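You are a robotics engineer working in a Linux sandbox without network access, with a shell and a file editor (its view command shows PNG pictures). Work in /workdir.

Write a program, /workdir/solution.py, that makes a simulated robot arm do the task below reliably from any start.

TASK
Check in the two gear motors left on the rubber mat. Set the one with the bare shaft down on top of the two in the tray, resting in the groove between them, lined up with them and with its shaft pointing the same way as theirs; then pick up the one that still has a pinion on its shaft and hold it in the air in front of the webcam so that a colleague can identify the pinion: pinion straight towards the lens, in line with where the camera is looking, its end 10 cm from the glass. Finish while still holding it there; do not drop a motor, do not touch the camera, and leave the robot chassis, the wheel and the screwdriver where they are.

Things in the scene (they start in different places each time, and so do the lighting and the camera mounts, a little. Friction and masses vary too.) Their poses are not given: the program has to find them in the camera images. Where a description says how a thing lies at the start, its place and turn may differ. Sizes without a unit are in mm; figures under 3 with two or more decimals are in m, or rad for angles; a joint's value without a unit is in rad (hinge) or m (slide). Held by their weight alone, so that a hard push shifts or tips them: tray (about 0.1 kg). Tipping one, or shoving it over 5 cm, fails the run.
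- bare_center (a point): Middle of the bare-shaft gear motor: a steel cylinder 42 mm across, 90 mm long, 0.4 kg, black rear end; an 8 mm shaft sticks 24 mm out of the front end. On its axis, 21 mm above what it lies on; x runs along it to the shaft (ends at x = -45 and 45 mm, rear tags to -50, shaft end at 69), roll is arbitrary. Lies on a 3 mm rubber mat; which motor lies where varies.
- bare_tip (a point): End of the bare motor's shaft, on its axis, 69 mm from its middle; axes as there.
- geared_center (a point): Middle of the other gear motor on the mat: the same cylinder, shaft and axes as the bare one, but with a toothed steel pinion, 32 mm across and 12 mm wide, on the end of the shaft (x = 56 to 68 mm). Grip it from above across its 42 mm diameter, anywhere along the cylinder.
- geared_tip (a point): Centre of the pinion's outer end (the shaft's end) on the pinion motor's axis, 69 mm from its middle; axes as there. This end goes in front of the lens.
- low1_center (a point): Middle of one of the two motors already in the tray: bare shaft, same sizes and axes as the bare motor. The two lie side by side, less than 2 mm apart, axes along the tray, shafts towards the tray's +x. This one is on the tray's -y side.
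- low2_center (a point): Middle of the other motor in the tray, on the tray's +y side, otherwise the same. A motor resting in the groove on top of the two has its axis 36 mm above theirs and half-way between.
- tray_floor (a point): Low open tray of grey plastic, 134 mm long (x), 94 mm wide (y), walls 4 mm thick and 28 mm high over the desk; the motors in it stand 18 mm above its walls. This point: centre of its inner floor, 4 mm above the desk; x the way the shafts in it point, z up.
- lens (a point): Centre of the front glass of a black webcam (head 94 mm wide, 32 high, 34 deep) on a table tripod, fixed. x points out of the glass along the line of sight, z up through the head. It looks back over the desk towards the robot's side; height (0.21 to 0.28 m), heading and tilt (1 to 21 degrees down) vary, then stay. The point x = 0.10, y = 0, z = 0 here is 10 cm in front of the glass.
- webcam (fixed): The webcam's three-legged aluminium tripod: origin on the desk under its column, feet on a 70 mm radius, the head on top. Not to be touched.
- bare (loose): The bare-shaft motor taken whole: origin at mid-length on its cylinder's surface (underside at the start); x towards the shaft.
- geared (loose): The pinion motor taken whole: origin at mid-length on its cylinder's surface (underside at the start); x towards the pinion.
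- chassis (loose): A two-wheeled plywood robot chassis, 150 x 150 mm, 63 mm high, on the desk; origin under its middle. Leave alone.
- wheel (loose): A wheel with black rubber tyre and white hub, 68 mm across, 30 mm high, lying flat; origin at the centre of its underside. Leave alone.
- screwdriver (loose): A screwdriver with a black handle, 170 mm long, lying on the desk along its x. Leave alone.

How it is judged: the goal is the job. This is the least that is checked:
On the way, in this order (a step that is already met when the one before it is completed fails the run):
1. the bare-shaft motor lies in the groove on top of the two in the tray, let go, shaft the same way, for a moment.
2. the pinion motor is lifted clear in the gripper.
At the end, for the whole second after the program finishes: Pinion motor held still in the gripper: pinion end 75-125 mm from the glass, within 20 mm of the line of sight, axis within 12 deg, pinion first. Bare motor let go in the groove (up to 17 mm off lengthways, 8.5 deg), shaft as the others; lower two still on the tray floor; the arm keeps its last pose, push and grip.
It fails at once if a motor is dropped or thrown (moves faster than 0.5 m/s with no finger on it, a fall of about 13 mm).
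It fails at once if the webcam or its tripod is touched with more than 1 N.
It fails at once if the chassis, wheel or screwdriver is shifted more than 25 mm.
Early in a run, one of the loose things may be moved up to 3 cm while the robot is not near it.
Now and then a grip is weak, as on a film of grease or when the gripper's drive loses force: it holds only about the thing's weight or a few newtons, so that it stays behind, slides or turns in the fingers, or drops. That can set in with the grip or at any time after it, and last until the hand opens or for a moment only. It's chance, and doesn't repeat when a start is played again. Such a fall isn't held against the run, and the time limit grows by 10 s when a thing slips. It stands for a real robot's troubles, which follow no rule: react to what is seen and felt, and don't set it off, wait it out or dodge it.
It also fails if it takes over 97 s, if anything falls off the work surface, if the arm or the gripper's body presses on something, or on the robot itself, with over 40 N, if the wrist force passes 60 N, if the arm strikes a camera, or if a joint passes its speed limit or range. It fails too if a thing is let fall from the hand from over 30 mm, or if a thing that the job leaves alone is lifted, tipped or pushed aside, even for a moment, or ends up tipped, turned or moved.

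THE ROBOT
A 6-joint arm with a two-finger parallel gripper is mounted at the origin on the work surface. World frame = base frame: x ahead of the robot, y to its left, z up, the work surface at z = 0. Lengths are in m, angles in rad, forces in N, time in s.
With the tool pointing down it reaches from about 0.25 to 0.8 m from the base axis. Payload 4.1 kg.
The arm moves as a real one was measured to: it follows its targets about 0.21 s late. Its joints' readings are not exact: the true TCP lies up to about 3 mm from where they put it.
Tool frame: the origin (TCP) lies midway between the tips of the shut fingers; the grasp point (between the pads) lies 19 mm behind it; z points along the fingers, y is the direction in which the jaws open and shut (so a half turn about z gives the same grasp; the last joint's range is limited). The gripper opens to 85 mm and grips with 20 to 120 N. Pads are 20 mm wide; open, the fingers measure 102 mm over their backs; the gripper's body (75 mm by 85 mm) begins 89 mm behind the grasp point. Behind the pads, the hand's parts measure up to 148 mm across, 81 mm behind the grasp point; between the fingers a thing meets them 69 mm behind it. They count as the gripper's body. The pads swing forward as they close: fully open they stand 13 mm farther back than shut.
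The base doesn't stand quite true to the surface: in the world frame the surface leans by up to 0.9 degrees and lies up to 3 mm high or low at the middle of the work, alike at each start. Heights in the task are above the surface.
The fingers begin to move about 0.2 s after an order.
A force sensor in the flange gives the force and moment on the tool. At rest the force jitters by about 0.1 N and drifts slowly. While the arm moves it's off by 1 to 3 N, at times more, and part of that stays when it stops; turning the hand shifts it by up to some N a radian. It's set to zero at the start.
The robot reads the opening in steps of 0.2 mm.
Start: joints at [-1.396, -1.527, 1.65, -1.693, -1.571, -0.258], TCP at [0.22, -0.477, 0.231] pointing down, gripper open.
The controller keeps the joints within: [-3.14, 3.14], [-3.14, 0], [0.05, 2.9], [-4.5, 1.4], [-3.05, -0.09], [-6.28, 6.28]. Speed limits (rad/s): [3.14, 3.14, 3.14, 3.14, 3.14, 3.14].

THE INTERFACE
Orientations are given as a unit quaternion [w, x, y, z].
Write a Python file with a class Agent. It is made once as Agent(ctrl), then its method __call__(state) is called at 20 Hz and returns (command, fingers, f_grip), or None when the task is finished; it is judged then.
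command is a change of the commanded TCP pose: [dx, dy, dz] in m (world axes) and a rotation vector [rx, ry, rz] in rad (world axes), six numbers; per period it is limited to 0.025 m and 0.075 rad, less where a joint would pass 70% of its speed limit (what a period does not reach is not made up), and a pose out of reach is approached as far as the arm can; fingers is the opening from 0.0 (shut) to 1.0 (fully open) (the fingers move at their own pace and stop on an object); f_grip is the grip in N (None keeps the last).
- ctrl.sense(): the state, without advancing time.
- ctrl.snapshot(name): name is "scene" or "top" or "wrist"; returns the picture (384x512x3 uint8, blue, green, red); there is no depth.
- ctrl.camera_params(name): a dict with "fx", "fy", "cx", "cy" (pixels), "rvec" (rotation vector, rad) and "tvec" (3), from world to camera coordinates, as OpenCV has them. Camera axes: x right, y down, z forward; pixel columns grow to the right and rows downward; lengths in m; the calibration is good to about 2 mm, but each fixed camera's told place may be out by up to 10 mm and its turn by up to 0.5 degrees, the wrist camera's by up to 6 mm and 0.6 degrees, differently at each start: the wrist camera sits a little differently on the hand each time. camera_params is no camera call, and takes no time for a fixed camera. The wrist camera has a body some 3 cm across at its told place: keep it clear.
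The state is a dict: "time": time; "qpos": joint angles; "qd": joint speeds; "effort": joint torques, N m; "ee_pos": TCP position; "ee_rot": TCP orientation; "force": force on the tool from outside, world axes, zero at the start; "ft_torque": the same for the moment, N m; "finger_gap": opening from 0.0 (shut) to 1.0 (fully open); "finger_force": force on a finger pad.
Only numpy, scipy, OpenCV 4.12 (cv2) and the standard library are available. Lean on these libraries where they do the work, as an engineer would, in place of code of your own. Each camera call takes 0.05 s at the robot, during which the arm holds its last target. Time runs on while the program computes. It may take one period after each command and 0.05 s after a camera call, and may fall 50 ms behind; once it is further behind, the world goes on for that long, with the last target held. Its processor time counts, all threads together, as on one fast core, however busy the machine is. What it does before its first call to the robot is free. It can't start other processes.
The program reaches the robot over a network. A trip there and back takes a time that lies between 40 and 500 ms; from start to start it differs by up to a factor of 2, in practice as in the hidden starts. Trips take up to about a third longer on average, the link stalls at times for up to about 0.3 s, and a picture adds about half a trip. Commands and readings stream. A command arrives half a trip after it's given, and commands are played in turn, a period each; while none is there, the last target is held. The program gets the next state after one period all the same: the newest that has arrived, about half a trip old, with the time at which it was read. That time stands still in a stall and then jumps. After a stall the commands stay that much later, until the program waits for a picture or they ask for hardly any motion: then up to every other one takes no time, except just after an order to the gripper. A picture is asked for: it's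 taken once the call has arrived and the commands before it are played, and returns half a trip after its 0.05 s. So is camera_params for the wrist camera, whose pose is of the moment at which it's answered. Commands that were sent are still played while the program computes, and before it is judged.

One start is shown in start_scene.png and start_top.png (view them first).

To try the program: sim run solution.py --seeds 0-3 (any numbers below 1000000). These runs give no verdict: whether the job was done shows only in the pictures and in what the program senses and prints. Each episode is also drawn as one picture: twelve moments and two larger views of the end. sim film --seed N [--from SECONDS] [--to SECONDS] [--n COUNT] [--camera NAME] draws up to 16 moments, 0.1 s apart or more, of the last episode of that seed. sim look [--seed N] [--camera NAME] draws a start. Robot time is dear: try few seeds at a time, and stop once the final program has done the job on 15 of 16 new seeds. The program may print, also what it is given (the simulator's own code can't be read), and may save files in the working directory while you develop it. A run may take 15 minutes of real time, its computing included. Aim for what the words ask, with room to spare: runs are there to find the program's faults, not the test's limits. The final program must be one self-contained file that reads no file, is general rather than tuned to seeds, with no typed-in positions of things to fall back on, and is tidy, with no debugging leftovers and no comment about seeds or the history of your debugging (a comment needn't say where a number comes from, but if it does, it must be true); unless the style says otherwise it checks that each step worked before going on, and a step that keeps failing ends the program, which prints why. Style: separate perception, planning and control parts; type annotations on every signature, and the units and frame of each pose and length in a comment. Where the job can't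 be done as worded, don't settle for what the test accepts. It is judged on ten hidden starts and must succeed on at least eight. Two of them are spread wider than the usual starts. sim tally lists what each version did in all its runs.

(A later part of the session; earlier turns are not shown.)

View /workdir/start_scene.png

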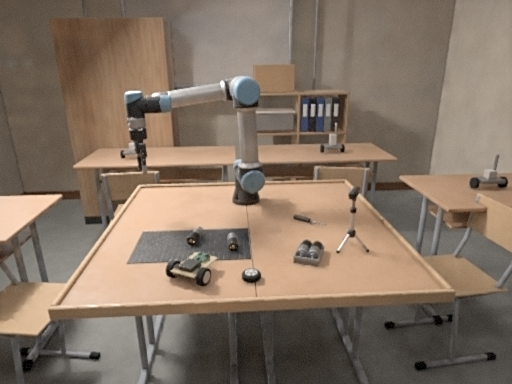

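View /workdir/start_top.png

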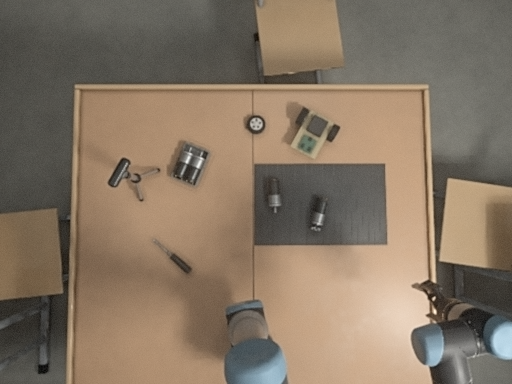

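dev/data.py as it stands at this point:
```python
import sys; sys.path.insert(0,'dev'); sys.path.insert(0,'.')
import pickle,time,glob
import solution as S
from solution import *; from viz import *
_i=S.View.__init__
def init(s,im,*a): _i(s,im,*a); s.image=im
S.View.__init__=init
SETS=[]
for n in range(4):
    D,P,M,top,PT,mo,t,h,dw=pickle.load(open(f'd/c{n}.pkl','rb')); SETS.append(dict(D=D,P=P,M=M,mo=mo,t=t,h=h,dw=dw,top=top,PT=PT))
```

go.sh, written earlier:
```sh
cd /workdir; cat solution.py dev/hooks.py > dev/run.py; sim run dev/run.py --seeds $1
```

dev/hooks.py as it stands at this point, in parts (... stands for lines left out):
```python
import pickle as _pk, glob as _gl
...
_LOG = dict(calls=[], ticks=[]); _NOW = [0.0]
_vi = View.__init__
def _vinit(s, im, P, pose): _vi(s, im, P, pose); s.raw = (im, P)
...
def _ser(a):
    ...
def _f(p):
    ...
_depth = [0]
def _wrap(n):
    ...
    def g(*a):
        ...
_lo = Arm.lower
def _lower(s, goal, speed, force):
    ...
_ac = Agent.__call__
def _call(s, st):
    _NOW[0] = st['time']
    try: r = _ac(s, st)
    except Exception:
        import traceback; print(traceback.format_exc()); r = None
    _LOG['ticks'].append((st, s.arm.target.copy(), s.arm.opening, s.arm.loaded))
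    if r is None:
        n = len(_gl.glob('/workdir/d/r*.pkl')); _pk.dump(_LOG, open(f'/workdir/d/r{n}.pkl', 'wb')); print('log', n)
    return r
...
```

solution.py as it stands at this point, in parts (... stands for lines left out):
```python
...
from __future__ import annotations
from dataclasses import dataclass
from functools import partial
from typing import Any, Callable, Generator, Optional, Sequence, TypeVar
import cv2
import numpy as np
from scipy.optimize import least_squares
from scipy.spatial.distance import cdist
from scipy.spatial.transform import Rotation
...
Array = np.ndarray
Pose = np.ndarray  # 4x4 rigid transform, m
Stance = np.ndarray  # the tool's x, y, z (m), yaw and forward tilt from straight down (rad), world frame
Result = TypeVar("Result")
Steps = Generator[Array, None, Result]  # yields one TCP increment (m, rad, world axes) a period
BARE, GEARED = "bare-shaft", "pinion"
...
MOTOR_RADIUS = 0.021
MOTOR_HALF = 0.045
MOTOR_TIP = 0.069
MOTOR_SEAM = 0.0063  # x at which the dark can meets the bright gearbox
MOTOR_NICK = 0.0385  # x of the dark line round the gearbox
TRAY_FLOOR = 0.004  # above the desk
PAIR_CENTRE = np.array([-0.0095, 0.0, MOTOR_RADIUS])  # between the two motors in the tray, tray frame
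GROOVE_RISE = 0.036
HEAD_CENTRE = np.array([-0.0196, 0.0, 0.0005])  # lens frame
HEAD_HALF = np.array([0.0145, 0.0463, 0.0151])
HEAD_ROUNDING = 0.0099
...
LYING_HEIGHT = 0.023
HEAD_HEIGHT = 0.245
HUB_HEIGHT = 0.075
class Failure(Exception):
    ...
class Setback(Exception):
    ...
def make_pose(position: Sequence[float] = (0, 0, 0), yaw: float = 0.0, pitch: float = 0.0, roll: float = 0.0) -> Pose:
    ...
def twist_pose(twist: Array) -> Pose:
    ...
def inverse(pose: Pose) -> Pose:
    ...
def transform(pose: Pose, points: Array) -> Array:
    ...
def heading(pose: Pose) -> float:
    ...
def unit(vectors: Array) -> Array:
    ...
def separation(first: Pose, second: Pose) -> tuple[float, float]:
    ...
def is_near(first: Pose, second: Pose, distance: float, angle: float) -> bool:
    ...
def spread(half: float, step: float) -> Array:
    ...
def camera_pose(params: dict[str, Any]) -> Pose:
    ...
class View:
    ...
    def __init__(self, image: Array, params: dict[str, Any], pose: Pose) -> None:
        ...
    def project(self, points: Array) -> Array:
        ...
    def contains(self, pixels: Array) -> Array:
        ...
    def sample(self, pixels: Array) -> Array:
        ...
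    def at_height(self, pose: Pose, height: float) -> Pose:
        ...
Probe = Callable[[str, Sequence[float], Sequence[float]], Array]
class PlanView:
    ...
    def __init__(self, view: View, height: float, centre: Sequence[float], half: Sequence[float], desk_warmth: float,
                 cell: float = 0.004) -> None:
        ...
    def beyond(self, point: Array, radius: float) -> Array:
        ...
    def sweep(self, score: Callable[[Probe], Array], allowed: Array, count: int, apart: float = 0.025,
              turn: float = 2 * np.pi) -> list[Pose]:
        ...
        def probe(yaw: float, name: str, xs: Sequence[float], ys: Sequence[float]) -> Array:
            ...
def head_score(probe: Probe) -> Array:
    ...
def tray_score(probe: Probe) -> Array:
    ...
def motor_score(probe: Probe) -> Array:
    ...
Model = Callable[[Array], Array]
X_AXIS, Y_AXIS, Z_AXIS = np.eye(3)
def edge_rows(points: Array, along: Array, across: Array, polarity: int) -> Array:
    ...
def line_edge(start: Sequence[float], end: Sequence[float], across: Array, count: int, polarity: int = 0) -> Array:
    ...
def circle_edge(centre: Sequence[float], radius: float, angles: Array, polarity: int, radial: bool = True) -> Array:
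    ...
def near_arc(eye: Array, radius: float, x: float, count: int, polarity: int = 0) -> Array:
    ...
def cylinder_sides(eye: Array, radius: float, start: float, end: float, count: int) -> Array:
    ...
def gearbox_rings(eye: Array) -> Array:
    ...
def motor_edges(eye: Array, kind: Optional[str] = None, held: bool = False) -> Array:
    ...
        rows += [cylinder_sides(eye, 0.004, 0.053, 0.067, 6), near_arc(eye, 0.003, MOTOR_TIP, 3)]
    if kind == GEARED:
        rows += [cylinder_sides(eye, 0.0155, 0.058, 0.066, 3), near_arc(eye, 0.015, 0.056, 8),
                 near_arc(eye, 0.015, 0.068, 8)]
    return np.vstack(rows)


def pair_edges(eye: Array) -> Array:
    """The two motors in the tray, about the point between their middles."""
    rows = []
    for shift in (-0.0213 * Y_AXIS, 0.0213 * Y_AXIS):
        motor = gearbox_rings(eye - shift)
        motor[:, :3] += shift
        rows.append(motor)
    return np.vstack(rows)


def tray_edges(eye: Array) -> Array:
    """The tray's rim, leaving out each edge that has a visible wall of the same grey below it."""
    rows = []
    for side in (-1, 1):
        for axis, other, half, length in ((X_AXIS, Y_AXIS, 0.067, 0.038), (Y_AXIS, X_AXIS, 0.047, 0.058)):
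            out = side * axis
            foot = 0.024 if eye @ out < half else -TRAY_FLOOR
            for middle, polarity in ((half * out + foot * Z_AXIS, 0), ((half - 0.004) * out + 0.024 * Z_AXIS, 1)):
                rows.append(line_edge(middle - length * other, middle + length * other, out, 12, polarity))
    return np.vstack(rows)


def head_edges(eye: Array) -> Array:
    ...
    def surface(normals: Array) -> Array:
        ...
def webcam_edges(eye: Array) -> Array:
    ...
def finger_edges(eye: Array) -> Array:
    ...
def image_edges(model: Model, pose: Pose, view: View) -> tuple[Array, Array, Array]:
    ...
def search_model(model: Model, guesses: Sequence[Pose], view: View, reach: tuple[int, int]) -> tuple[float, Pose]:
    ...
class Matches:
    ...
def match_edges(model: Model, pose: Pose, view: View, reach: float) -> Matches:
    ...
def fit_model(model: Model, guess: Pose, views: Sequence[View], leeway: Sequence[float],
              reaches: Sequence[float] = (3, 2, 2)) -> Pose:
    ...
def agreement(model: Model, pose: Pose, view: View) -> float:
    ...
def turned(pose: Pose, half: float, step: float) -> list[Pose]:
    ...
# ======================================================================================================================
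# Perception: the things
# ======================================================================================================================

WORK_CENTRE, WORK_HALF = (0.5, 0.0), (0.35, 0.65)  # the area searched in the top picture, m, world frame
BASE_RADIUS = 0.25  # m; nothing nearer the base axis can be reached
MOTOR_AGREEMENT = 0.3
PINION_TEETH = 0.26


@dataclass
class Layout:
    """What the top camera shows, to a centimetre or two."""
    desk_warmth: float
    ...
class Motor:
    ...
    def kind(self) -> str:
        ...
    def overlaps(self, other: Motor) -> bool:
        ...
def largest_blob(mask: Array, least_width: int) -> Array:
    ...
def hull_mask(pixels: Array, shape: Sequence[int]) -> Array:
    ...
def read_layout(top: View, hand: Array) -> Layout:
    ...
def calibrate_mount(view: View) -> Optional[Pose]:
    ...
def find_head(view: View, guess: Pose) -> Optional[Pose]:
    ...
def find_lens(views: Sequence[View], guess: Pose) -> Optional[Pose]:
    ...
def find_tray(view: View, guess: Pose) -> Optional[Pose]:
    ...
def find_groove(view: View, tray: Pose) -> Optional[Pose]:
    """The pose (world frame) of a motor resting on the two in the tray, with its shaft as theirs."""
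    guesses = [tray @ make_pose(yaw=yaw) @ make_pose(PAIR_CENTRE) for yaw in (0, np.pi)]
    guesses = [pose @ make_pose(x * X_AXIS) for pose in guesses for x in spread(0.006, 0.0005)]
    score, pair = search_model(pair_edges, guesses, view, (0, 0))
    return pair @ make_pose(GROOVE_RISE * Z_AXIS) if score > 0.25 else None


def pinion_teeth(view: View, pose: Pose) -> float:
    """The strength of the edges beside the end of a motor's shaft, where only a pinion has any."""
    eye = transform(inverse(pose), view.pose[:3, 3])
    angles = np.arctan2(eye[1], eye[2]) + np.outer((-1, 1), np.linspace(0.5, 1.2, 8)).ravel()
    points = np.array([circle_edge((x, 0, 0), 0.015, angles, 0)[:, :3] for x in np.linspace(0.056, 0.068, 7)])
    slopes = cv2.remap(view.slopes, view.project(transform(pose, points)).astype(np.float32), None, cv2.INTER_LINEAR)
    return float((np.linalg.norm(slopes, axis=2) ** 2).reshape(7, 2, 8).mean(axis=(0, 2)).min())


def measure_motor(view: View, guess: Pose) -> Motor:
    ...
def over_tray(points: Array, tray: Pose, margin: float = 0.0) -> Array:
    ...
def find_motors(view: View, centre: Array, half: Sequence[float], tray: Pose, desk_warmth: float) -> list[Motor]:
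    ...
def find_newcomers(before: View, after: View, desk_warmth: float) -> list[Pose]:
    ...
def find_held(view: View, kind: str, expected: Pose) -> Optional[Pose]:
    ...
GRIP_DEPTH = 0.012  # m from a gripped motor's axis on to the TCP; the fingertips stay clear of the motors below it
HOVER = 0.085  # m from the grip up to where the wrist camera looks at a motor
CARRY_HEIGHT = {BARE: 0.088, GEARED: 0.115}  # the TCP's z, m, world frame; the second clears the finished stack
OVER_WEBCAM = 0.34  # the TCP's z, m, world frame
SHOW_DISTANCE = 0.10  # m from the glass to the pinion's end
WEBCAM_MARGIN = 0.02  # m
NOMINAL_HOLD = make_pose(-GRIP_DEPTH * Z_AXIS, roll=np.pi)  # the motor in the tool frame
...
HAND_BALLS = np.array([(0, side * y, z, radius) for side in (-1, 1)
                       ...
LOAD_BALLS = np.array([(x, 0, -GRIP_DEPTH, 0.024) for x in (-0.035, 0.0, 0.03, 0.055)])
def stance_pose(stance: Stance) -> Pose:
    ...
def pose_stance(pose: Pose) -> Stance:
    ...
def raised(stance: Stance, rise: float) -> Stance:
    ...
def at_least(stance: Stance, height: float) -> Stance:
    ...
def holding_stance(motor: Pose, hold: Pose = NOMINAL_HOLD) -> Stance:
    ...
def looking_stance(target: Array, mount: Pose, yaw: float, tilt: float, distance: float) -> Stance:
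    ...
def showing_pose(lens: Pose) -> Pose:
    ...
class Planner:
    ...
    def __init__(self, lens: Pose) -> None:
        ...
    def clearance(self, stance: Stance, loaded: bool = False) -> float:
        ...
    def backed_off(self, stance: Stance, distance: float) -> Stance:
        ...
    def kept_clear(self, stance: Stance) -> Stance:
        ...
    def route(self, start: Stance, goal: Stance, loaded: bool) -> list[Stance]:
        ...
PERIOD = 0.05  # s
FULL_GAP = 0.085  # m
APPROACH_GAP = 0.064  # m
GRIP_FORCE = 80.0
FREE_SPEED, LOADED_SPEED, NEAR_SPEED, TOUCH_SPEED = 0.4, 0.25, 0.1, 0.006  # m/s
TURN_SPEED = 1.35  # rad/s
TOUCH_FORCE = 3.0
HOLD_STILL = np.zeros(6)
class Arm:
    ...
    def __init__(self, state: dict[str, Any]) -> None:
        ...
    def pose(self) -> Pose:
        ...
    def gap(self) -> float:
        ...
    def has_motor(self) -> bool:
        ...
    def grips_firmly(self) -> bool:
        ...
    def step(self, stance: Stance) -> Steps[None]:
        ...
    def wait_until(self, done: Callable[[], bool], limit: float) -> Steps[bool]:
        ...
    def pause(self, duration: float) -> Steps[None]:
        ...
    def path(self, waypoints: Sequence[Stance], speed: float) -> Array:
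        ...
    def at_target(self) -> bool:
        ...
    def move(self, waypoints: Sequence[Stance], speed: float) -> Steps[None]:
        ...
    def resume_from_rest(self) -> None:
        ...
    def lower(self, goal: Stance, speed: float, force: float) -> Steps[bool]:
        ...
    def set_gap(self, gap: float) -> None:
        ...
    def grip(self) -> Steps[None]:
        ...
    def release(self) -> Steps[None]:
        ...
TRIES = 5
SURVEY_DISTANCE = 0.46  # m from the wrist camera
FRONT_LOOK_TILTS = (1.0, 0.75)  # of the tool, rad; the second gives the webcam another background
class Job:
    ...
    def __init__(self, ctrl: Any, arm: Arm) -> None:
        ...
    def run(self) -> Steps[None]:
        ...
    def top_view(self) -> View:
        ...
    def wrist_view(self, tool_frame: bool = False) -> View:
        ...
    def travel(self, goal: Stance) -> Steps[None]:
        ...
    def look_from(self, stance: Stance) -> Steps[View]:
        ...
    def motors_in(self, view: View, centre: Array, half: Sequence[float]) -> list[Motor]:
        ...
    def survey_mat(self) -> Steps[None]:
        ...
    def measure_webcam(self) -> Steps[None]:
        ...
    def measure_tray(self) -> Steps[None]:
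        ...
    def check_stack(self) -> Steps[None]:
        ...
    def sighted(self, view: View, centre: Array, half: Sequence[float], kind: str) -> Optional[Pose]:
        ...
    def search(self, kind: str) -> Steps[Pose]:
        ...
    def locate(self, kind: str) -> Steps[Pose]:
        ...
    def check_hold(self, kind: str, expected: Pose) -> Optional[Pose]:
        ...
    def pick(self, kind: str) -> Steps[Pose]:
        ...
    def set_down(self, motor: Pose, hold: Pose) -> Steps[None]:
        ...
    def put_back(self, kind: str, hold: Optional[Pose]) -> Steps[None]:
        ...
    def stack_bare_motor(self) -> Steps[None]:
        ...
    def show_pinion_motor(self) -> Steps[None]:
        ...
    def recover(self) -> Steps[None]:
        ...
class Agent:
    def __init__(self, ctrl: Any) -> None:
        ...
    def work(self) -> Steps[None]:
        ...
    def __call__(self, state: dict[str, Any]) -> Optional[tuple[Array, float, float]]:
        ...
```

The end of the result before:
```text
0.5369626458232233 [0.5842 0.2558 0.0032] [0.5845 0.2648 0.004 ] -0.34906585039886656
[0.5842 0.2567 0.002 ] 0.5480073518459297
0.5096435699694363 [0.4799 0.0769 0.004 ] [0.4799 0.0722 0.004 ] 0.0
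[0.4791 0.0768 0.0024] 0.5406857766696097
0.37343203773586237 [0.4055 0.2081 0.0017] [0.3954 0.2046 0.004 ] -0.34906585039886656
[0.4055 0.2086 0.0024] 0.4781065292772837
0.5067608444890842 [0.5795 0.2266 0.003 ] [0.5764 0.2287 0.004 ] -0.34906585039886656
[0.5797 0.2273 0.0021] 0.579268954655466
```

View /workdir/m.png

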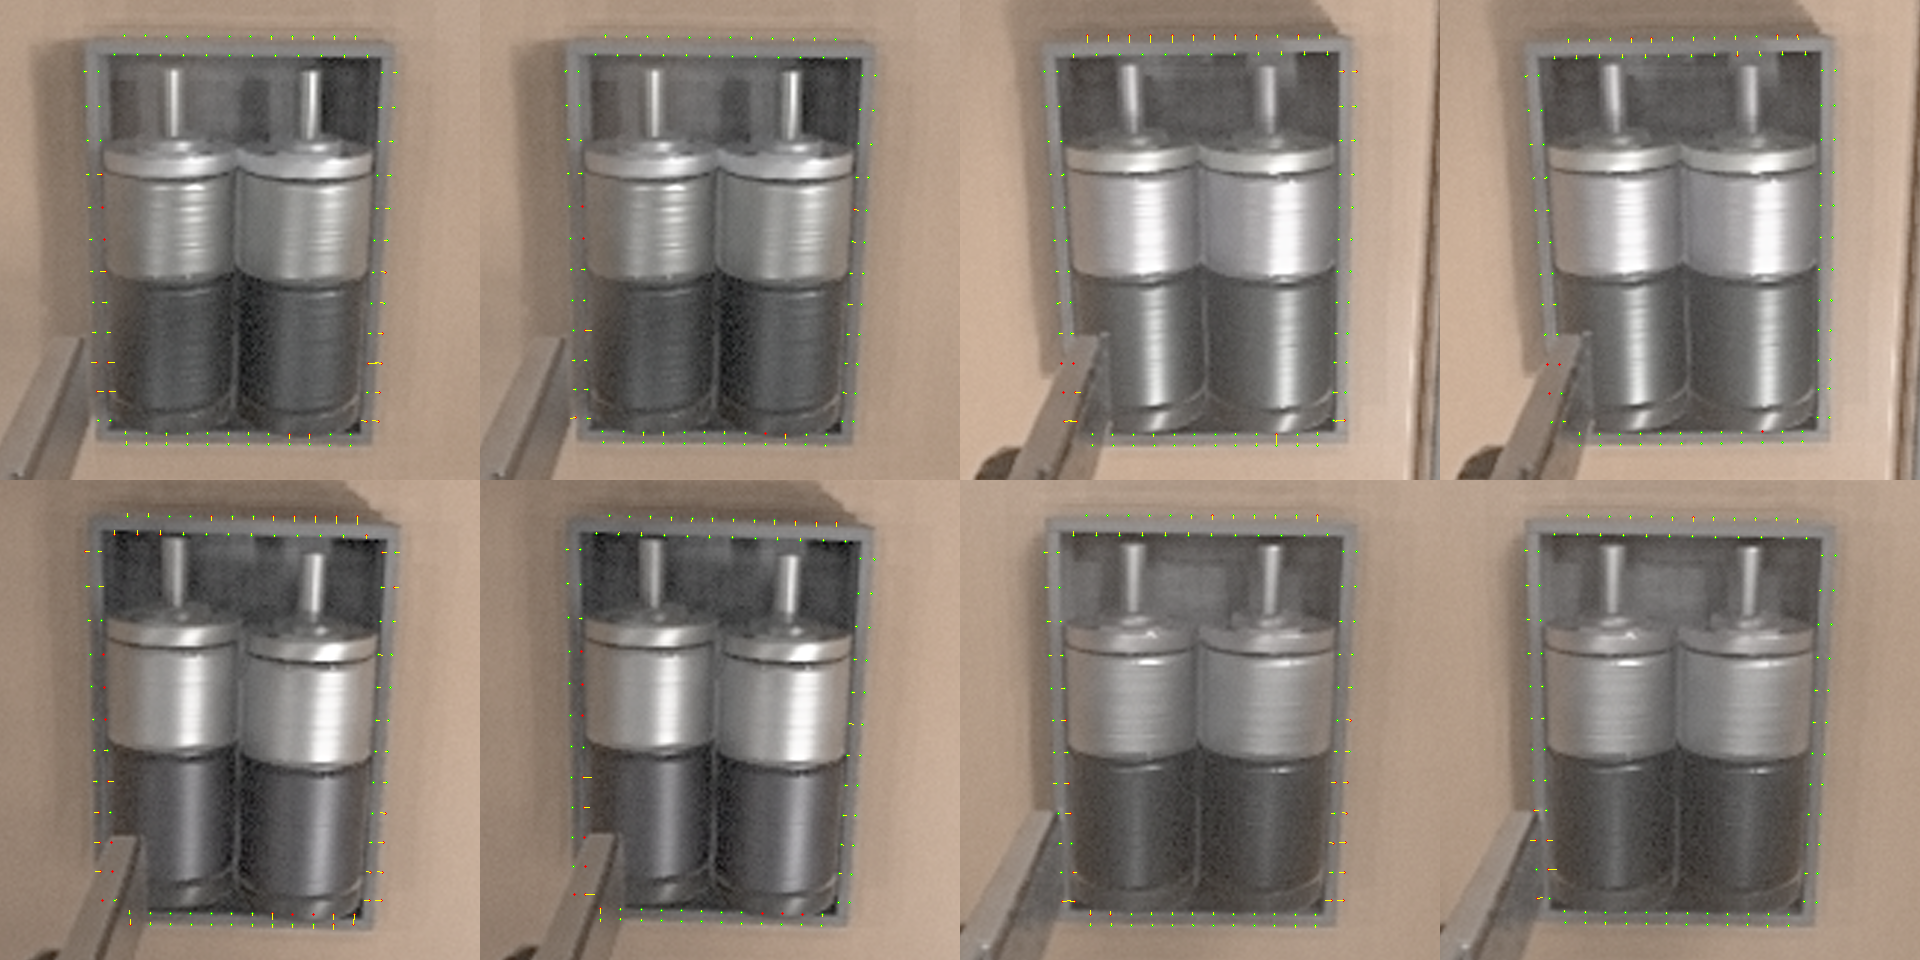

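```bash
cd /workdir; python3 - <<'E'
s=open('solution.py').read()
a=s.index("def pair_edges"); b=s.index("def tray_edges"); s=s[:a]+s[b:]
a=s.index("    guesses = [tray @ make_pose(yaw=yaw) @ make_pose(PAIR_CENTRE)"); b=s.index("def pinion_teeth")
s=s[:a]+'''    lower = []
    for side in (-1, 1):
        guesses = [tray @ make_pose(side * 0.0213 * Y_AXIS, yaw) @ make_pose(PAIR_CENTRE + x * X_AXIS)
                   for yaw in (0, np.pi) for x in spread(0.007, 0.0005)]
        lower.append(search_model(gearbox_rings, guesses, view, (0, 0)))
    scores, (right, left) = zip(*lower)
    if min(scores) < 0.25 or separation(right, left)[1] > 1:
        return None
    return (right + left) / 2 @ make_pose(GROOVE_RISE * Z_AXIS)


'''+s[b:]
open('solution.py','w').write(s)
E
bash dev/go.sh 1
```

```text
seed 1: stopped at 97.01 s: out of time (97.01 s, 6.08 s of it while the program computed)
  peaks (forces smoothed over 0.04 s; joint_speed as a share of its limit): {'wrist_N': 16.68, 'joint_speed': 0.49}
  printed:
    0.0 read_layout [646.3 339.1 240.8][-110.   11.]
    0.0 calibrate_mount [  83.8  -11.6 -189. ][90.1  0. ]
    3.2 find_motors [490.6 -95.4  21.1][-169.1    0. ] a=0.32 t=0.12 | [ 436.9 -363.1   21.9][120.7   0. ] a=0.30 t=0.36
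    6.5 find_head [650.  323.3 248.6][-105.9   11. ]
    8.6 find_lens [648.7 323.7 248.6][-106.7    8.7]
    11.1 find_tray [618.  196.2   1.6][20.7  0. ]
    11.1 find_groove [609.1 192.9  58.6][20.7  0. ]
    14.9 find_motors [ 482.9 -115.3   21.2][-167.9    0. ] a=0.53 t=0.10
    16.5 find_motors [ 482.8 -115.1   21. ][-168.    0.] a=0.52 t=0.11
    19.8 lower goal 9.0 at 9.0 touched False
    22.7 find_held [  0.4  -0.2 -12. ][-0.1  1.1]
    26.6 find_held [  0.1  -0.1 -11.7][-0.1  1. ]
    30.1 lower goal 38.9 at 45.4 touched True
    33.2 measure_motor [608.6 192.7  56.5][20.5  0. ] a=0.44 t=0.16
    36.4 find_motors [ 436.8 -362.3   22.3][120.2   0. ] a=0.56 t=0.24
    39.6 find_motors [ 436.6 -361.9   22.5][120.6   0. ] a=0.42 t=0.23
    41.4 find_newcomers [604.6 216.7  23. ][30.  0.] | [ 150.  -629.9   23. ][-110.    0.] | [ 504.  -116.4   23. ][20.  0.]
    44.5 find_motors [609.4 191.6  57.5][21.7  0. ] a=0.36 t=0.28
    46.6 find_motors [608.7 192.4  56.2][21.  0.] a=0.44 t=0.15
    48.7 find_motors [608.9 191.6  57.7][22.  0.] a=0.37 t=0.26
    52.0 find_newcomers [608.6 188.6  23. ][30.  0.] | [ 150.  -629.9   23. ][-110.    0.] | [ 492.  -104.3   23. ][10.  0.]
    55.0 find_motors [608.9 191.7  58. ][22.2  0. ] a=0.35 t=0.27
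    57.0 find_motors [608.7 192.5  56.4][20.9  0. ] a=0.43 t=0.14
    59.0 find_motors [609.2 190.9  57.6][20.1  0. ] a=0.35 t=0.29
    61.0 find_motors [608.6 192.7  56.1][20.8  0. ] a=0.45 t=0.15
    63.4 find_motors [608.8 191.7  57.8][22.3  0. ] a=0.36 t=0.26
    66.8 find_newcomers [608.6 192.6  23. ][30.  0.] | [ 150.  -629.9   23. ][-110.    0.] | [443.7 -76.2  23. ][90.  0.]
    69.8 find_motors [608.8 191.9  58.3][22.6  0. ] a=0.37 t=0.25
    73.8 find_motors 
    76.9 find_motors 
    78.8 find_motors [ 436.9 -363.4   21.9][121.   0.] a=0.32 t=0.33
    82.0 find_motors [ 436.7 -362.4   22.3][120.2   0. ] a=0.58 t=0.31
    85.3 lower goal 10.3 at 10.3 touched False
    87.6 s: the fingers did not get a firm grip
    90.4 find_motors [ 435.9 -362.7   22.2][120.4   0. ] a=0.55 t=0.39
    93.6 lower goal 10.2 at 10.2 touched False
    95.9 s: the fingers did not get a firm grip
seed 1 drawn, picture: /workdir/pics/film_8_1.png
1 run
```

```bash
cd /workdir; ls d/r*; python3 - <<'E'
s=open('dev/hooks.py').read()
s=s.replace("    if r is None:\n        n =","    if r is None or (st['time'] > 94 and not _LOG.get('saved')):\n        _LOG['saved'] = 1; n =")
open('dev/hooks.py','w').write(s)
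E
sim film --seed 1 --from 84 --to 89 --n 6 --camera wrist
```

View /workdir/pics/film_8_1.png

```text
d/r0.pkl
picture: /workdir/pics/part_0_1.png
```

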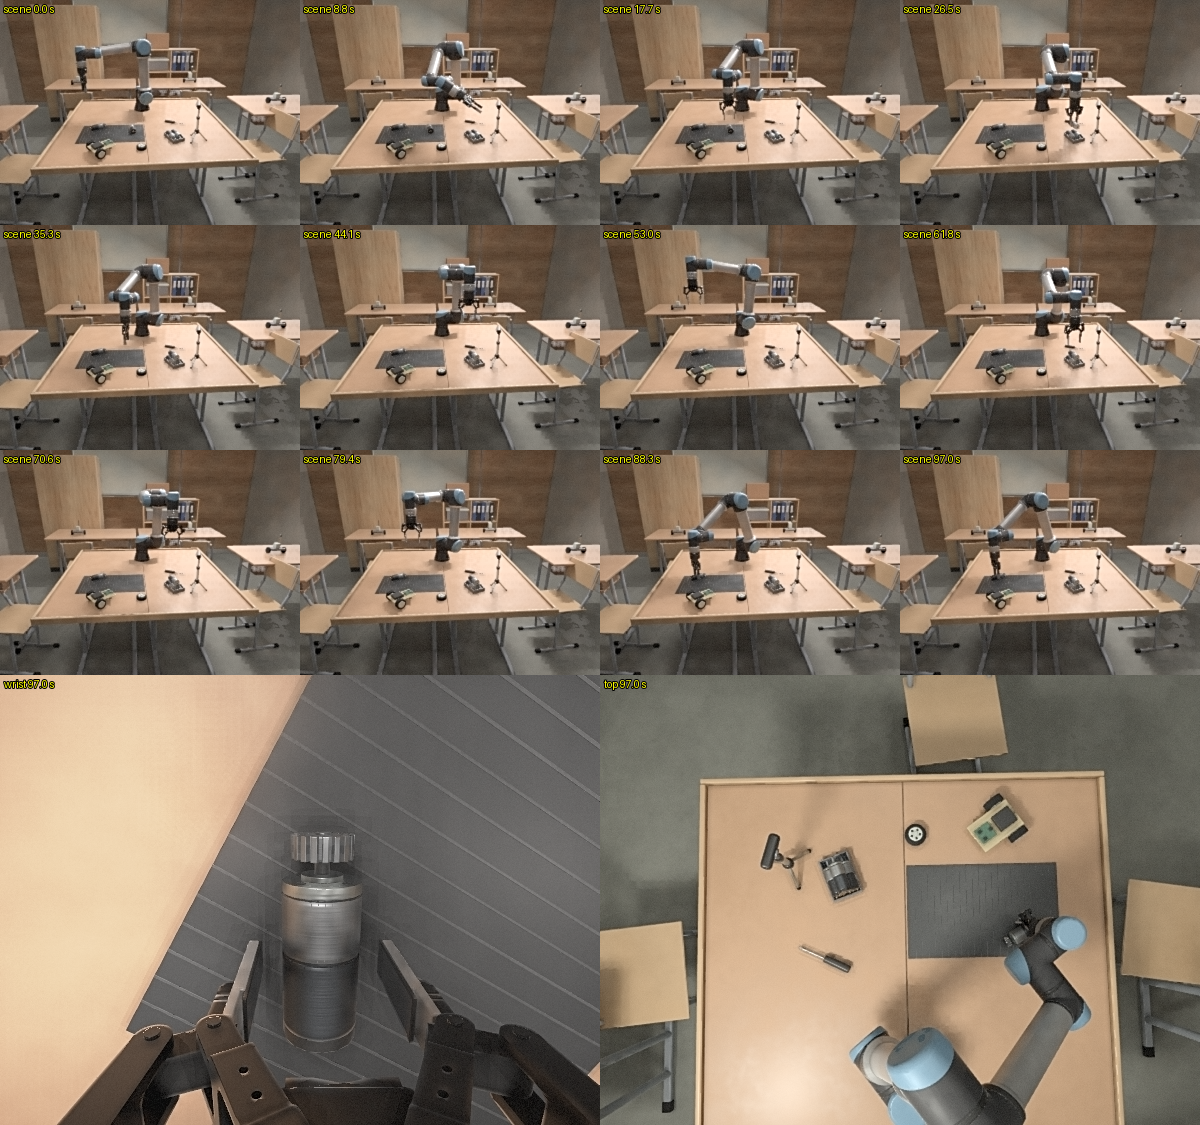

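```bash
cd /workdir; cat > dev/t10.py <<'E'
from data import *
def feats(view,pose):
    eye = transform(inverse(pose), view.pose[:3, 3])
    ang = np.arctan2(eye[1], eye[2]) + np.outer((-1, 1), np.linspace(0.45, 1.1, 10)).ravel()
    xs=np.arange(.050,.0761,.001)
    pts = np.array([circle_edge((x, 0, 0), 0.015, ang, 0)[:, :3] for x in xs]); px=view.project(transform(pose, pts))
    L=view.sample(px)[...,0]
    mid=L[9:16].mean(0); a=L[2:4].mean(0); b=L[22:25].mean(0)
    bump=np.maximum(np.maximum(mid-np.maximum(a,b),np.minimum(a,b)-mid),0).reshape(2,-1).mean(1)
    st=np.abs(mid-b).reshape(2,-1).mean(1)
    def ends(eye):
        c=np.arctan2(eye[1], eye[2]) + np.outer((-1, 1), np.linspace(0.45, 1.1, 6)).ravel()
        return np.vstack([circle_edge((.056,0,0),.015,c,1,False),circle_edge((.068,0,0),.015,c,-1,False)])
    return np.array([pinion_teeth(view,pose),bump.min(),bump.mean(),st.min(),agreement(ends,pose,view)])
R=[]
for s in SETS:
    D,P=s['D'],s['P']; top=View(s['top'],s['PT'],camera_pose(s['PT'])); l=read_layout(top,np.array([.22,-.477]))
    M=calibrate_mount(View(D[0][1],P,s['M'])); V=[View(d[1],P,d[2]@M) for d in D]
    for m in find_motors(V[1],l.mat,(.16,.24),l.tray,l.desk_warmth)[:2]: R.append((V[1],m.pose))
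    for k in (0,1): R.append((V[2+k],find_motors(V[2+k],s['mo'][k][:2,3],(.07,.07),l.tray,l.desk_warmth)[0].pose))
D,L=pickle.load(open('d/p1.pkl','rb'))
for d in D[2:5]:
    v=View(d[1],d[2],camera_pose(d[2]))
    for m in find_motors(v,np.array([.46,-.22]),(.16,.24),make_pose((.6,.2,0)),.37)[:2]: R.append((v,m.pose))
for f in sorted(glob.glob('d/r*.pkl')):
    for n,t,a,r in pickle.load(open(f,'rb'))['calls']:
        if n in('find_motors','measure_motor'):
            for m in (r if n=='find_motors' else [r]): R.append((View(*a[0][1:]),m[1]))
F=np.array([feats(*r) for r in R]); I=[]
for i in np.argsort(F[:,2]):
    v,p=R[i]; print(F[i],round(v.pose[2,3],2)); I.append(txt(draw(S,partial(motor_edges,kind=BARE),p,v,200,5,False),' '.join('%.2f'%x for x in F[i])))
grid(I,8)
E
python3 dev/t10.py; sed -i 's/^PINION_TEETH = 0.26/PINION_TEETH = 0.2/' solution.py; bash dev/go.sh 1
```

View /workdir/m.png

```text
[ 0.1263  0.      0.      0.0757 -0.3583] 0.48
[ 0.0584  0.      0.      0.0894 -0.2209] 0.29
[0.2006 0.     0.     0.0775 0.0063] 0.48
[ 0.1354  0.      0.      0.051  -0.2064] 0.48
[ 0.1342  0.      0.0002  0.0511 -0.1856] 0.48
[ 0.1652  0.      0.0005  0.3579 -0.4381] 0.29
[ 0.0638  0.      0.0014  0.0189 -0.1051] 0.28
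[ 0.1204  0.      0.0026  0.0429 -0.3024] 0.29
[ 0.1225  0.      0.0067  0.0681 -0.1769] 0.29
[0.4521 0.     0.0786 0.1572 0.1747] 0.48
[0.322  0.0538 0.1204 0.0943 0.3078] 0.28
[0.4168 0.0829 0.1235 0.1134 0.5048] 0.29
[0.3275 0.042  0.1408 0.0697 0.4405] 0.48
[0.3965 0.1552 0.1673 0.1552 0.5755] 0.29
[0.3928 0.1307 0.2462 0.1307 0.5946] 0.29
[0.335  0.2674 0.3545 0.2674 0.4788] 0.48
[0.3601 0.312  0.3754 0.312  0.5331] 0.48
[0.4273 0.3796 0.3913 0.3796 0.6907] 0.48
[0.4412 0.6616 0.7226 0.6616 0.7267] 0.29
seed 1: ran (76.17 s, 2.33 s of it while the program computed)
  peaks (forces smoothed over 0.04 s; joint_speed as a share of its limit): {'wrist_N': 16.81, 'joint_speed': 0.46}
  printed:
    0.0 read_layout [646.3 339.1 240.8][-110.   11.]
    0.0 calibrate_mount [  83.8  -11.6 -189. ][90.1  0. ]
    3.2 find_motors 
    6.5 find_head [650.  323.3 248.7][-106.   11.]
    8.7 find_lens [648.8 323.6 248.7][-106.7    8.3]
    11.1 find_tray [618.  196.2   1.6][20.6  0. ]
    11.1 find_groove [609.4 193.   58.6][20.6  0. ]
    13.0 find_motors [608.2 186.2  55.9][20.2  0. ] a=0.31 t=0.26
    16.3 find_newcomers [ 475.9 -100.3   23. ][-170.    0.] | [ 150.  -629.9   23. ][-110.    0.] | [ 150.  -477.5   23. ][0. 0.]
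    18.6 find_motors [ 482.6 -114.4   21.6][-167.8    0. ] a=0.42 t=0.11 | [ 438.1 -363.4   22.4][121.5   0. ] a=0.33 t=0.36
    22.7 find_motors [ 483.  -114.9   20.9][-168.2    0. ] a=0.53 t=0.12
    25.9 lower goal 8.9 at 8.9 touched False
    28.1 s: the fingers did not get a firm grip
    31.0 find_motors [ 483.  -115.6   20.6][-168.4    0. ] a=0.55 t=0.12
    34.1 lower goal 8.6 at 8.6 touched False
    36.4 s: the fingers did not get a firm grip
    39.3 find_motors [ 483.1 -116.3   20.8][-168.6    0. ] a=0.54 t=0.11
    42.4 lower goal 8.8 at 8.8 touched False
    45.6 find_held [  0.6  -0.3 -12.2][-0.1  1.2]
    49.4 find_held [  0.3  -0.1 -11.9][-0.1  1. ]
    53.0 s: the motor slipped out of the fingers
    55.6 measure_motor [609.  192.8  56.3][20.6  0. ] a=0.42 t=0.13
    58.9 find_motors [ 436.7 -362.4   22.5][120.3   0. ] a=0.55 t=0.28
    62.1 lower goal 10.5 at 10.5 touched False
    64.3 s: the fingers did not get a firm grip
    67.1 find_motors [ 435.9 -362.8   22.4][120.4   0. ] a=0.55 t=0.37
    70.4 lower goal 10.4 at 10.4 touched False
    72.6 s: the fingers did not get a firm grip
    Stopped: still going wrong after 5 tries.
    log 1
seed 1 drawn, picture: /workdir/pics/film_9_1.png
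1 run
```

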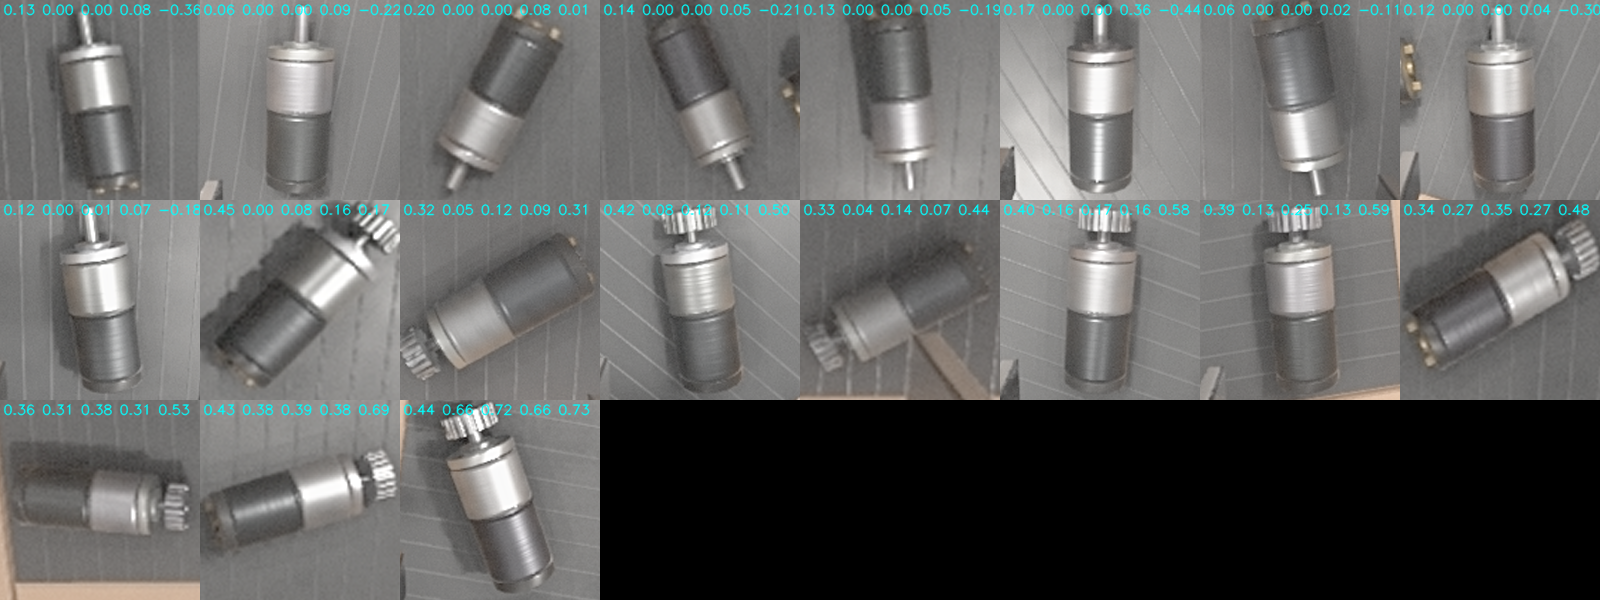

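```bash
cd /workdir; cat > dev/ticks.py <<'E'
import sys,pickle,numpy as np
np.set_printoptions(precision=2,suppress=True)
L=pickle.load(open(f'd/r{sys.argv[1]}.pkl','rb'))
for r in sys.argv[2:]:
  a,b,*k=map(float,r.split(':')); print()
  for st,t,o,l in [x for x in L['ticks'] if a<=x[0]['time']<=b][::int(k[0]) if k else 1]:
    print('%.2f z %.2f tgt %.2f gap %.1f cmd %.0f ff %.1f'%(st['time'],st['ee_pos'][2]*1e3,t[2]*1e3,st['finger_gap']*85,o*85,st['finger_force']),st['force'],st['ft_torque'],l)
E
python3 dev/ticks.py 1 25.8:29:2 42.4:46:3 51:54
```

```text

25.82 z 10.44 tgt 8.90 gap 64.0 cmd 64 ff 0.0 [-5.2   1.93  0.46] [ 0.01  0.03 -0.02] False
25.93 z 9.54 tgt 8.90 gap 64.0 cmd 0 ff 0.0 [-4.77  2.34  0.18] [ 0.    0.02 -0.03] False
26.02 z 9.16 tgt 8.90 gap 64.0 cmd 0 ff 0.0 [-4.98  1.75 -0.02] [ 0.    0.02 -0.02] False
26.12 z 9.00 tgt 8.90 gap 64.0 cmd 0 ff 0.0 [-4.91  1.87  0.02] [ 0.    0.02 -0.01] False
26.23 z 8.95 tgt 8.90 gap 64.0 cmd 0 ff 0.0 [-4.77  1.21  0.03] [ 0.01  0.02 -0.02] False
26.32 z 8.92 tgt 8.90 gap 63.5 cmd 0 ff 0.0 [-4.69  1.8   0.1 ] [-0.    0.01 -0.02] False
26.43 z 8.89 tgt 8.90 gap 48.1 cmd 0 ff 0.0 [-5.07  1.26 -0.25] [-0.    0.02 -0.02] False
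26.52 z 9.59 tgt 8.90 gap 36.5 cmd 0 ff 80.3 [-7.58  1.87 14.92] [ 0.29  0.8  -0.02] False
26.62 z 9.71 tgt 8.90 gap 36.5 cmd 0 ff 80.2 [-6.96  1.89 13.06] [ 0.14  0.6  -0.01] False
26.73 z 9.69 tgt 8.90 gap 36.5 cmd 0 ff 80.2 [-6.91  1.73 12.98] [ 0.15  0.6  -0.  ] False
26.82 z 9.69 tgt 8.90 gap 36.5 cmd 0 ff 80.2 [-6.77  1.63 12.7 ] [ 0.14  0.6  -0.01] False
26.93 z 9.69 tgt 8.90 gap 36.5 cmd 0 ff 80.2 [-6.82  1.55 13.03] [ 0.15  0.6  -0.  ] False
27.02 z 9.69 tgt 8.90 gap 36.5 cmd 0 ff 80.2 [-6.64  1.71 12.69] [ 0.14  0.6  -0.01] False
27.12 z 9.70 tgt 8.90 gap 36.5 cmd 0 ff 80.2 [-6.94  1.42 12.78] [ 0.15  0.6  -0.01] False
27.23 z 9.71 tgt 8.90 gap 36.5 cmd 0 ff 80.2 [-6.47  1.38 12.98] [ 0.14  0.6  -0.  ] False
27.32 z 9.70 tgt 8.90 gap 36.5 cmd 0 ff 80.2 [-6.71  1.93 12.59] [ 0.14  0.6  -0.  ] False
27.43 z 9.70 tgt 8.90 gap 36.5 cmd 0 ff 80.2 [-6.65  1.77 12.97] [ 0.15  0.6  -0.01] False
27.52 z 9.69 tgt 8.90 gap 36.5 cmd 0 ff 80.2 [-7.2   1.7  12.91] [ 0.14  0.6  -0.01] False
27.62 z 9.71 tgt 8.90 gap 36.5 cmd 0 ff 80.2 [-6.5   1.68 12.92] [ 0.15  0.59 -0.01] False
27.73 z 9.71 tgt 8.90 gap 36.5 cmd 0 ff 80.2 [-6.96  1.62 12.73] [ 0.14  0.59 -0.01] False
27.82 z 9.70 tgt 8.90 gap 36.5 cmd 0 ff 80.2 [-6.95  1.86 13.29] [ 0.14  0.6  -0.  ] False
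27.93 z 9.71 tgt 8.90 gap 36.5 cmd 0 ff 80.2 [-6.64  1.68 13.23] [ 0.14  0.6  -0.01] False
28.02 z 9.69 tgt 8.90 gap 36.5 cmd 0 ff 80.2 [-6.79  1.87 12.67] [ 0.14  0.6  -0.01] False
28.12 z 9.69 tgt 8.90 gap 36.5 cmd 64 ff 80.2 [-6.84  1.53 12.69] [ 0.14  0.6  -0.01] False
28.23 z 9.69 tgt 8.90 gap 36.5 cmd 64 ff 80.2 [-6.77  1.61 13.06] [ 0.14  0.6  -0.01] False
28.32 z 9.71 tgt 8.90 gap 36.5 cmd 64 ff 80.2 [-6.66  1.61 12.92] [ 0.14  0.6  -0.01] False
28.43 z 9.70 tgt 8.90 gap 36.5 cmd 64 ff 80.2 [-7.12  1.59 12.56] [ 0.14  0.59 -0.01] False
28.52 z 9.69 tgt 8.90 gap 37.2 cmd 64 ff 70.0 [-3.5   0.63  1.78] [-0.23 -0.34 -0.01] False
28.62 z 8.95 tgt 8.90 gap 49.9 cmd 64 ff 0.0 [-4.92  1.64  0.02] [ 0.    0.02 -0.02] False
28.73 z 8.90 tgt 10.82 gap 63.9 cmd 64 ff 0.0 [-5.11  1.47 -0.28] [ 0.01  0.01 -0.01] False
28.82 z 8.91 tgt 20.46 gap 64.0 cmd 64 ff 0.0 [-4.85  1.41 -0.14] [ 0.    0.01 -0.02] False
28.93 z 8.91 tgt 37.84 gap 64.0 cmd 64 ff 0.0 [-4.97  1.43 -0.06] [ 0.01  0.01 -0.02] False

42.44 z 9.74 tgt 8.76 gap 64.0 cmd 0 ff 0.0 [-5.7   1.68  0.46] [ 0.    0.02 -0.02] False
42.58 z 9.04 tgt 8.76 gap 64.0 cmd 0 ff 0.0 [-5.51  2.06  0.49] [ 0.01  0.03 -0.02] False
42.73 z 8.82 tgt 8.76 gap 64.0 cmd 0 ff 0.0 [-5.75  2.26  0.04] [ 0.01  0.02 -0.03] False
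42.89 z 8.77 tgt 8.76 gap 62.7 cmd 0 ff 0.0 [-5.91  2.02 -0.25] [-0.    0.01 -0.03] False
43.03 z 8.75 tgt 8.76 gap 42.0 cmd 0 ff 1.8 [-5.11  7.95 -0.23] [ 1.55 -0.   -0.02] False
43.18 z 9.55 tgt 8.76 gap 36.5 cmd 0 ff 80.2 [-7.19  2.17 12.82] [ 0.14  0.61 -0.02] False
43.33 z 9.47 tgt 8.76 gap 36.5 cmd 0 ff 81.0 [-6.2   1.71  9.48] [-0.05  0.09  0.02] False
43.48 z 9.45 tgt 8.76 gap 36.5 cmd 0 ff 81.0 [-5.92  1.35  9.72] [-0.05  0.1   0.02] False
43.64 z 9.46 tgt 8.76 gap 36.5 cmd 0 ff 81.0 [-6.07  1.68  9.5 ] [-0.05  0.1   0.02] False
43.79 z 9.39 tgt 8.76 gap 37.0 cmd 0 ff 72.3 [-4.78  1.1   7.1 ] [-0.15 -0.18  0.  ] False
43.93 z 9.36 tgt 8.76 gap 37.0 cmd 0 ff 71.8 [-5.11  0.99  7.03] [-0.16 -0.19 -0.  ] False
44.09 z 9.36 tgt 11.60 gap 37.0 cmd 0 ff 71.8 [-5.16  1.23  7.57] [-0.17 -0.19  0.  ] True
44.24 z 9.36 tgt 23.62 gap 37.0 cmd 0 ff 71.8 [-5.01  1.17  7.63] [-0.16 -0.2  -0.  ] True
44.39 z 9.45 tgt 38.48 gap 37.0 cmd 0 ff 71.5 [-4.57  0.84  2.14] [-0.2  -0.35 -0.02] True
44.54 z 12.02 tgt 53.33 gap 37.0 cmd 0 ff 70.7 [-5.15  1.26 -4.  ] [-0.01  0.01 -0.01] True
44.68 z 21.03 tgt 68.19 gap 37.0 cmd 0 ff 70.7 [-5.54  1.55 -5.16] [-0.    0.02 -0.02] True
44.84 z 35.09 tgt 82.07 gap 37.0 cmd 0 ff 70.7 [-4.35  1.27 -3.97] [-0.01  0.03 -0.01] True
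44.98 z 48.75 tgt 87.82 gap 37.0 cmd 0 ff 70.7 [-5.65  1.04 -5.12] [-0.01  0.01 -0.01] True
45.14 z 64.29 tgt 88.00 gap 37.0 cmd 0 ff 70.7 [-5.32  2.19 -2.56] [-0.    0.04 -0.02] True
45.27 z 76.24 tgt 88.00 gap 37.0 cmd 0 ff 70.7 [-4.9   2.46 -2.39] [-0.    0.03 -0.02] True
45.43 z 84.48 tgt 88.00 gap 37.0 cmd 0 ff 70.7 [-5.72  1.52 -2.9 ] [ 0.    0.02 -0.03] True
45.58 z 86.90 tgt 88.00 gap 37.0 cmd 0 ff 70.7 [-5.46  1.04 -3.55] [-0.01  0.03 -0.02] True

51.00 z 53.51 tgt 52.74 gap 37.0 cmd 0 ff 71.8 [ 1.37  5.71 -2.62] [ 0.04 -0.07  0.09] True
51.05 z 53.10 tgt 52.74 gap 37.0 cmd 0 ff 71.8 [ 1.13  5.63 -2.44] [ 0.03 -0.07  0.09] True
51.10 z 52.83 tgt 52.74 gap 37.0 cmd 0 ff 71.8 [ 1.37  5.78 -2.86] [ 0.05 -0.06  0.09] True
51.16 z 52.65 tgt 52.73 gap 37.0 cmd 0 ff 71.8 [ 0.69  5.74 -3.01] [ 0.04 -0.06  0.09] True
51.21 z 52.55 tgt 52.69 gap 37.0 cmd 0 ff 71.8 [ 0.89  5.45 -3.27] [ 0.04 -0.06  0.09] True
51.26 z 52.50 tgt 52.57 gap 37.0 cmd 0 ff 71.8 [ 0.96  5.53 -3.11] [ 0.04 -0.06  0.09] True
51.31 z 52.45 tgt 52.39 gap 37.0 cmd 0 ff 71.8 [ 1.04  5.35 -3.1 ] [ 0.04 -0.06  0.09] True
51.35 z 52.45 tgt 52.14 gap 37.0 cmd 0 ff 71.8 [ 0.86  5.37 -2.98] [ 0.03 -0.06  0.09] True
51.40 z 52.42 tgt 51.85 gap 37.0 cmd 0 ff 71.8 [ 1.25  5.51 -2.84] [ 0.03 -0.06  0.09] True
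51.46 z 52.42 tgt 51.55 gap 37.0 cmd 0 ff 71.8 [ 1.28  5.77 -3.06] [ 0.04 -0.06  0.09] True
51.49 z 52.42 tgt 51.26 gap 37.0 cmd 0 ff 71.8 [ 0.91  5.37 -3.06] [ 0.04 -0.06  0.09] True
51.55 z 52.38 tgt 50.96 gap 37.0 cmd 0 ff 71.8 [ 1.21  5.32 -3.23] [ 0.03 -0.06  0.09] True
51.60 z 52.38 tgt 50.66 gap 37.0 cmd 0 ff 71.8 [ 0.76  5.39 -3.13] [ 0.03 -0.05  0.09] True
51.65 z 52.31 tgt 50.36 gap 37.0 cmd 0 ff 71.8 [ 0.77  5.63 -2.93] [ 0.03 -0.06  0.09] True
51.70 z 52.22 tgt 50.06 gap 37.0 cmd 0 ff 71.8 [ 0.91  5.61 -2.97] [ 0.04 -0.06  0.09] True
51.75 z 52.06 tgt 49.77 gap 37.0 cmd 0 ff 71.8 [ 1.19  5.49 -2.73] [ 0.04 -0.06  0.08] True
51.80 z 51.88 tgt 49.47 gap 37.0 cmd 0 ff 71.8 [ 1.36  5.67 -2.91] [ 0.03 -0.06  0.09] True
51.86 z 51.60 tgt 49.17 gap 37.0 cmd 0 ff 71.8 [ 1.06  5.26 -2.5 ] [ 0.04 -0.06  0.09] True
51.91 z 51.35 tgt 48.87 gap 37.0 cmd 0 ff 71.8 [ 0.96  5.51 -2.92] [ 0.04 -0.06  0.09] True
51.96 z 51.08 tgt 48.57 gap 37.0 cmd 0 ff 71.8 [ 0.66  5.67 -2.76] [ 0.04 -0.06  0.09] True
52.00 z 50.85 tgt 48.28 gap 37.0 cmd 0 ff 71.8 [ 0.84  5.14 -2.91] [ 0.03 -0.06  0.08] True
52.05 z 50.56 tgt 47.98 gap 37.0 cmd 0 ff 71.8 [ 0.86  5.31 -2.87] [ 0.03 -0.05  0.08] True
52.10 z 50.27 tgt 47.68 gap 37.0 cmd 0 ff 71.8 [ 1.29  4.67 -2.82] [ 0.03 -0.06  0.08] True
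52.15 z 49.97 tgt 47.38 gap 37.0 cmd 0 ff 71.8 [ 1.27  5.25 -3.1 ] [ 0.04 -0.06  0.09] True
52.20 z 49.68 tgt 47.09 gap 37.0 cmd 0 ff 71.8 [ 1.07  5.03 -3.07] [ 0.04 -0.06  0.08] True
52.26 z 49.32 tgt 46.79 gap 37.0 cmd 0 ff 71.8 [ 1.1   4.84 -2.75] [ 0.03 -0.05  0.08] True
52.29 z 49.15 tgt 46.49 gap 37.0 cmd 0 ff 71.8 [ 0.83  4.92 -2.97] [ 0.03 -0.06  0.08] True
52.35 z 48.81 tgt 46.19 gap 37.0 cmd 0 ff 71.8 [ 1.41  5.05 -2.95] [ 0.04 -0.06  0.07] True
52.41 z 48.44 tgt 45.89 gap 37.0 cmd 0 ff 71.8 [ 0.98  5.23 -3.03] [ 0.04 -0.06  0.09] True
52.46 z 48.15 tgt 45.60 gap 37.0 cmd 0 ff 71.8 [ 0.8   5.1  -2.63] [ 0.04 -0.06  0.09] True
52.51 z 47.85 tgt 45.30 gap 37.0 cmd 0 ff 71.8 [ 0.44  5.19 -2.71] [ 0.04 -0.06  0.08] True
52.55 z 47.60 tgt 45.00 gap 37.0 cmd 0 ff 71.8 [ 1.51  5.04 -2.45] [ 0.03 -0.06  0.08] True
52.60 z 47.28 tgt 44.70 gap 37.0 cmd 0 ff 71.8 [ 1.06  4.96 -2.53] [ 0.03 -0.07  0.09] True
52.65 z 47.00 tgt 44.40 gap 37.0 cmd 0 ff 71.8 [ 0.96  4.79 -2.78] [ 0.03 -0.06  0.08] True
52.71 z 46.67 tgt 44.11 gap 37.0 cmd 0 ff 71.8 [ 0.29  5.28 -2.48] [ 0.03 -0.06  0.09] True
52.75 z 46.42 tgt 43.81 gap 37.0 cmd 0 ff 71.8 [ 0.82  5.12 -2.62] [ 0.04 -0.06  0.09] True
52.81 z 46.06 tgt 43.51 gap 37.0 cmd 0 ff 71.8 [ 1.28  4.88 -2.74] [ 0.04 -0.07  0.08] True
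52.85 z 45.81 tgt 43.21 gap 37.0 cmd 0 ff 71.8 [ 0.86  5.49 -2.59] [ 0.03 -0.07  0.08] True
52.90 z 45.52 tgt 42.91 gap 37.0 cmd 0 ff 71.8 [ 0.73  5.75 -2.93] [ 0.03 -0.06  0.08] True
52.95 z 45.24 tgt 45.24 gap 37.0 cmd 0 ff 71.8 [0.64 5.25 0.97] [0.05 0.02 0.09] True
53.01 z 44.97 tgt 45.24 gap 36.9 cmd 64 ff 71.8 [ 0.66  5.1  -2.02] [-0.01 -0.09  0.08] False
53.05 z 44.76 tgt 45.24 gap 36.9 cmd 64 ff 72.2 [-0.49  5.44  2.32] [0.05 0.32 0.09] False
53.10 z 44.72 tgt 45.24 gap 36.9 cmd 64 ff 72.3 [-1.09  5.09  4.83] [0.05 0.59 0.08] False
53.16 z 44.66 tgt 45.24 gap 36.9 cmd 64 ff 72.7 [-2.08  5.66  8.7 ] [0.05 0.85 0.08] False
53.21 z 44.59 tgt 45.24 gap 36.9 cmd 64 ff 72.9 [-2.5   5.81 10.26] [0.05 1.02 0.09] False
53.25 z 44.50 tgt 45.24 gap 36.9 cmd 64 ff 73.2 [-2.27  6.13 11.23] [0.11 0.97 0.08] False
53.31 z 44.56 tgt 45.24 gap 36.9 cmd 64 ff 72.9 [-0.3   6.16  6.58] [0.18 0.4  0.09] False
53.35 z 44.63 tgt 45.24 gap 36.9 cmd 64 ff 72.5 [1.5  6.36 2.73] [ 0.28 -0.12  0.1 ] False
53.40 z 44.67 tgt 45.24 gap 36.9 cmd 64 ff 72.2 [ 0.99  6.06 -0.  ] [ 0.23 -0.22  0.08] False
53.45 z 44.73 tgt 45.24 gap 37.6 cmd 64 ff 62.9 [ 0.82  5.46 -2.05] [ 0.1  -0.09  0.09] False
53.51 z 44.72 tgt 45.24 gap 45.3 cmd 64 ff 0.0 [0.58 5.36 0.11] [ 0.03 -0.03  0.09] False
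53.56 z 44.97 tgt 45.24 gap 52.8 cmd 64 ff 0.0 [1.05 5.7  0.28] [ 0.04 -0.05  0.09] False
53.61 z 45.11 tgt 45.60 gap 60.3 cmd 64 ff 0.0 [0.71 5.63 0.76] [ 0.04 -0.05  0.09] False
53.65 z 45.15 tgt 47.21 gap 63.9 cmd 64 ff 0.0 [0.63 5.54 0.22] [ 0.04 -0.04  0.09] False
53.70 z 45.19 tgt 50.95 gap 64.0 cmd 64 ff 0.0 [0.84 5.18 0.41] [ 0.04 -0.05  0.09] False
53.76 z 45.19 tgt 57.18 gap 64.0 cmd 64 ff 0.0 [0.24 5.49 0.22] [ 0.04 -0.05  0.09] False
53.80 z 45.23 tgt 65.53 gap 64.0 cmd 64 ff 0.0 [0.65 5.23 0.13] [ 0.03 -0.05  0.09] False
53.85 z 45.24 tgt 75.14 gap 64.0 cmd 64 ff 0.0 [ 0.83  5.39 -0.03] [ 0.04 -0.04  0.09] False
53.90 z 45.23 tgt 85.10 gap 64.0 cmd 64 ff 0.0 [0.51 5.18 0.1 ] [ 0.04 -0.05  0.09] False
53.96 z 45.31 tgt 94.70 gap 64.0 cmd 64 ff 0.0 [0.8  5.23 0.09] [ 0.03 -0.05  0.08] False
54.00 z 45.51 tgt 103.06 gap 64.0 cmd 64 ff 0.0 [ 1.    5.43 -0.05] [ 0.03 -0.05  0.09] False
```

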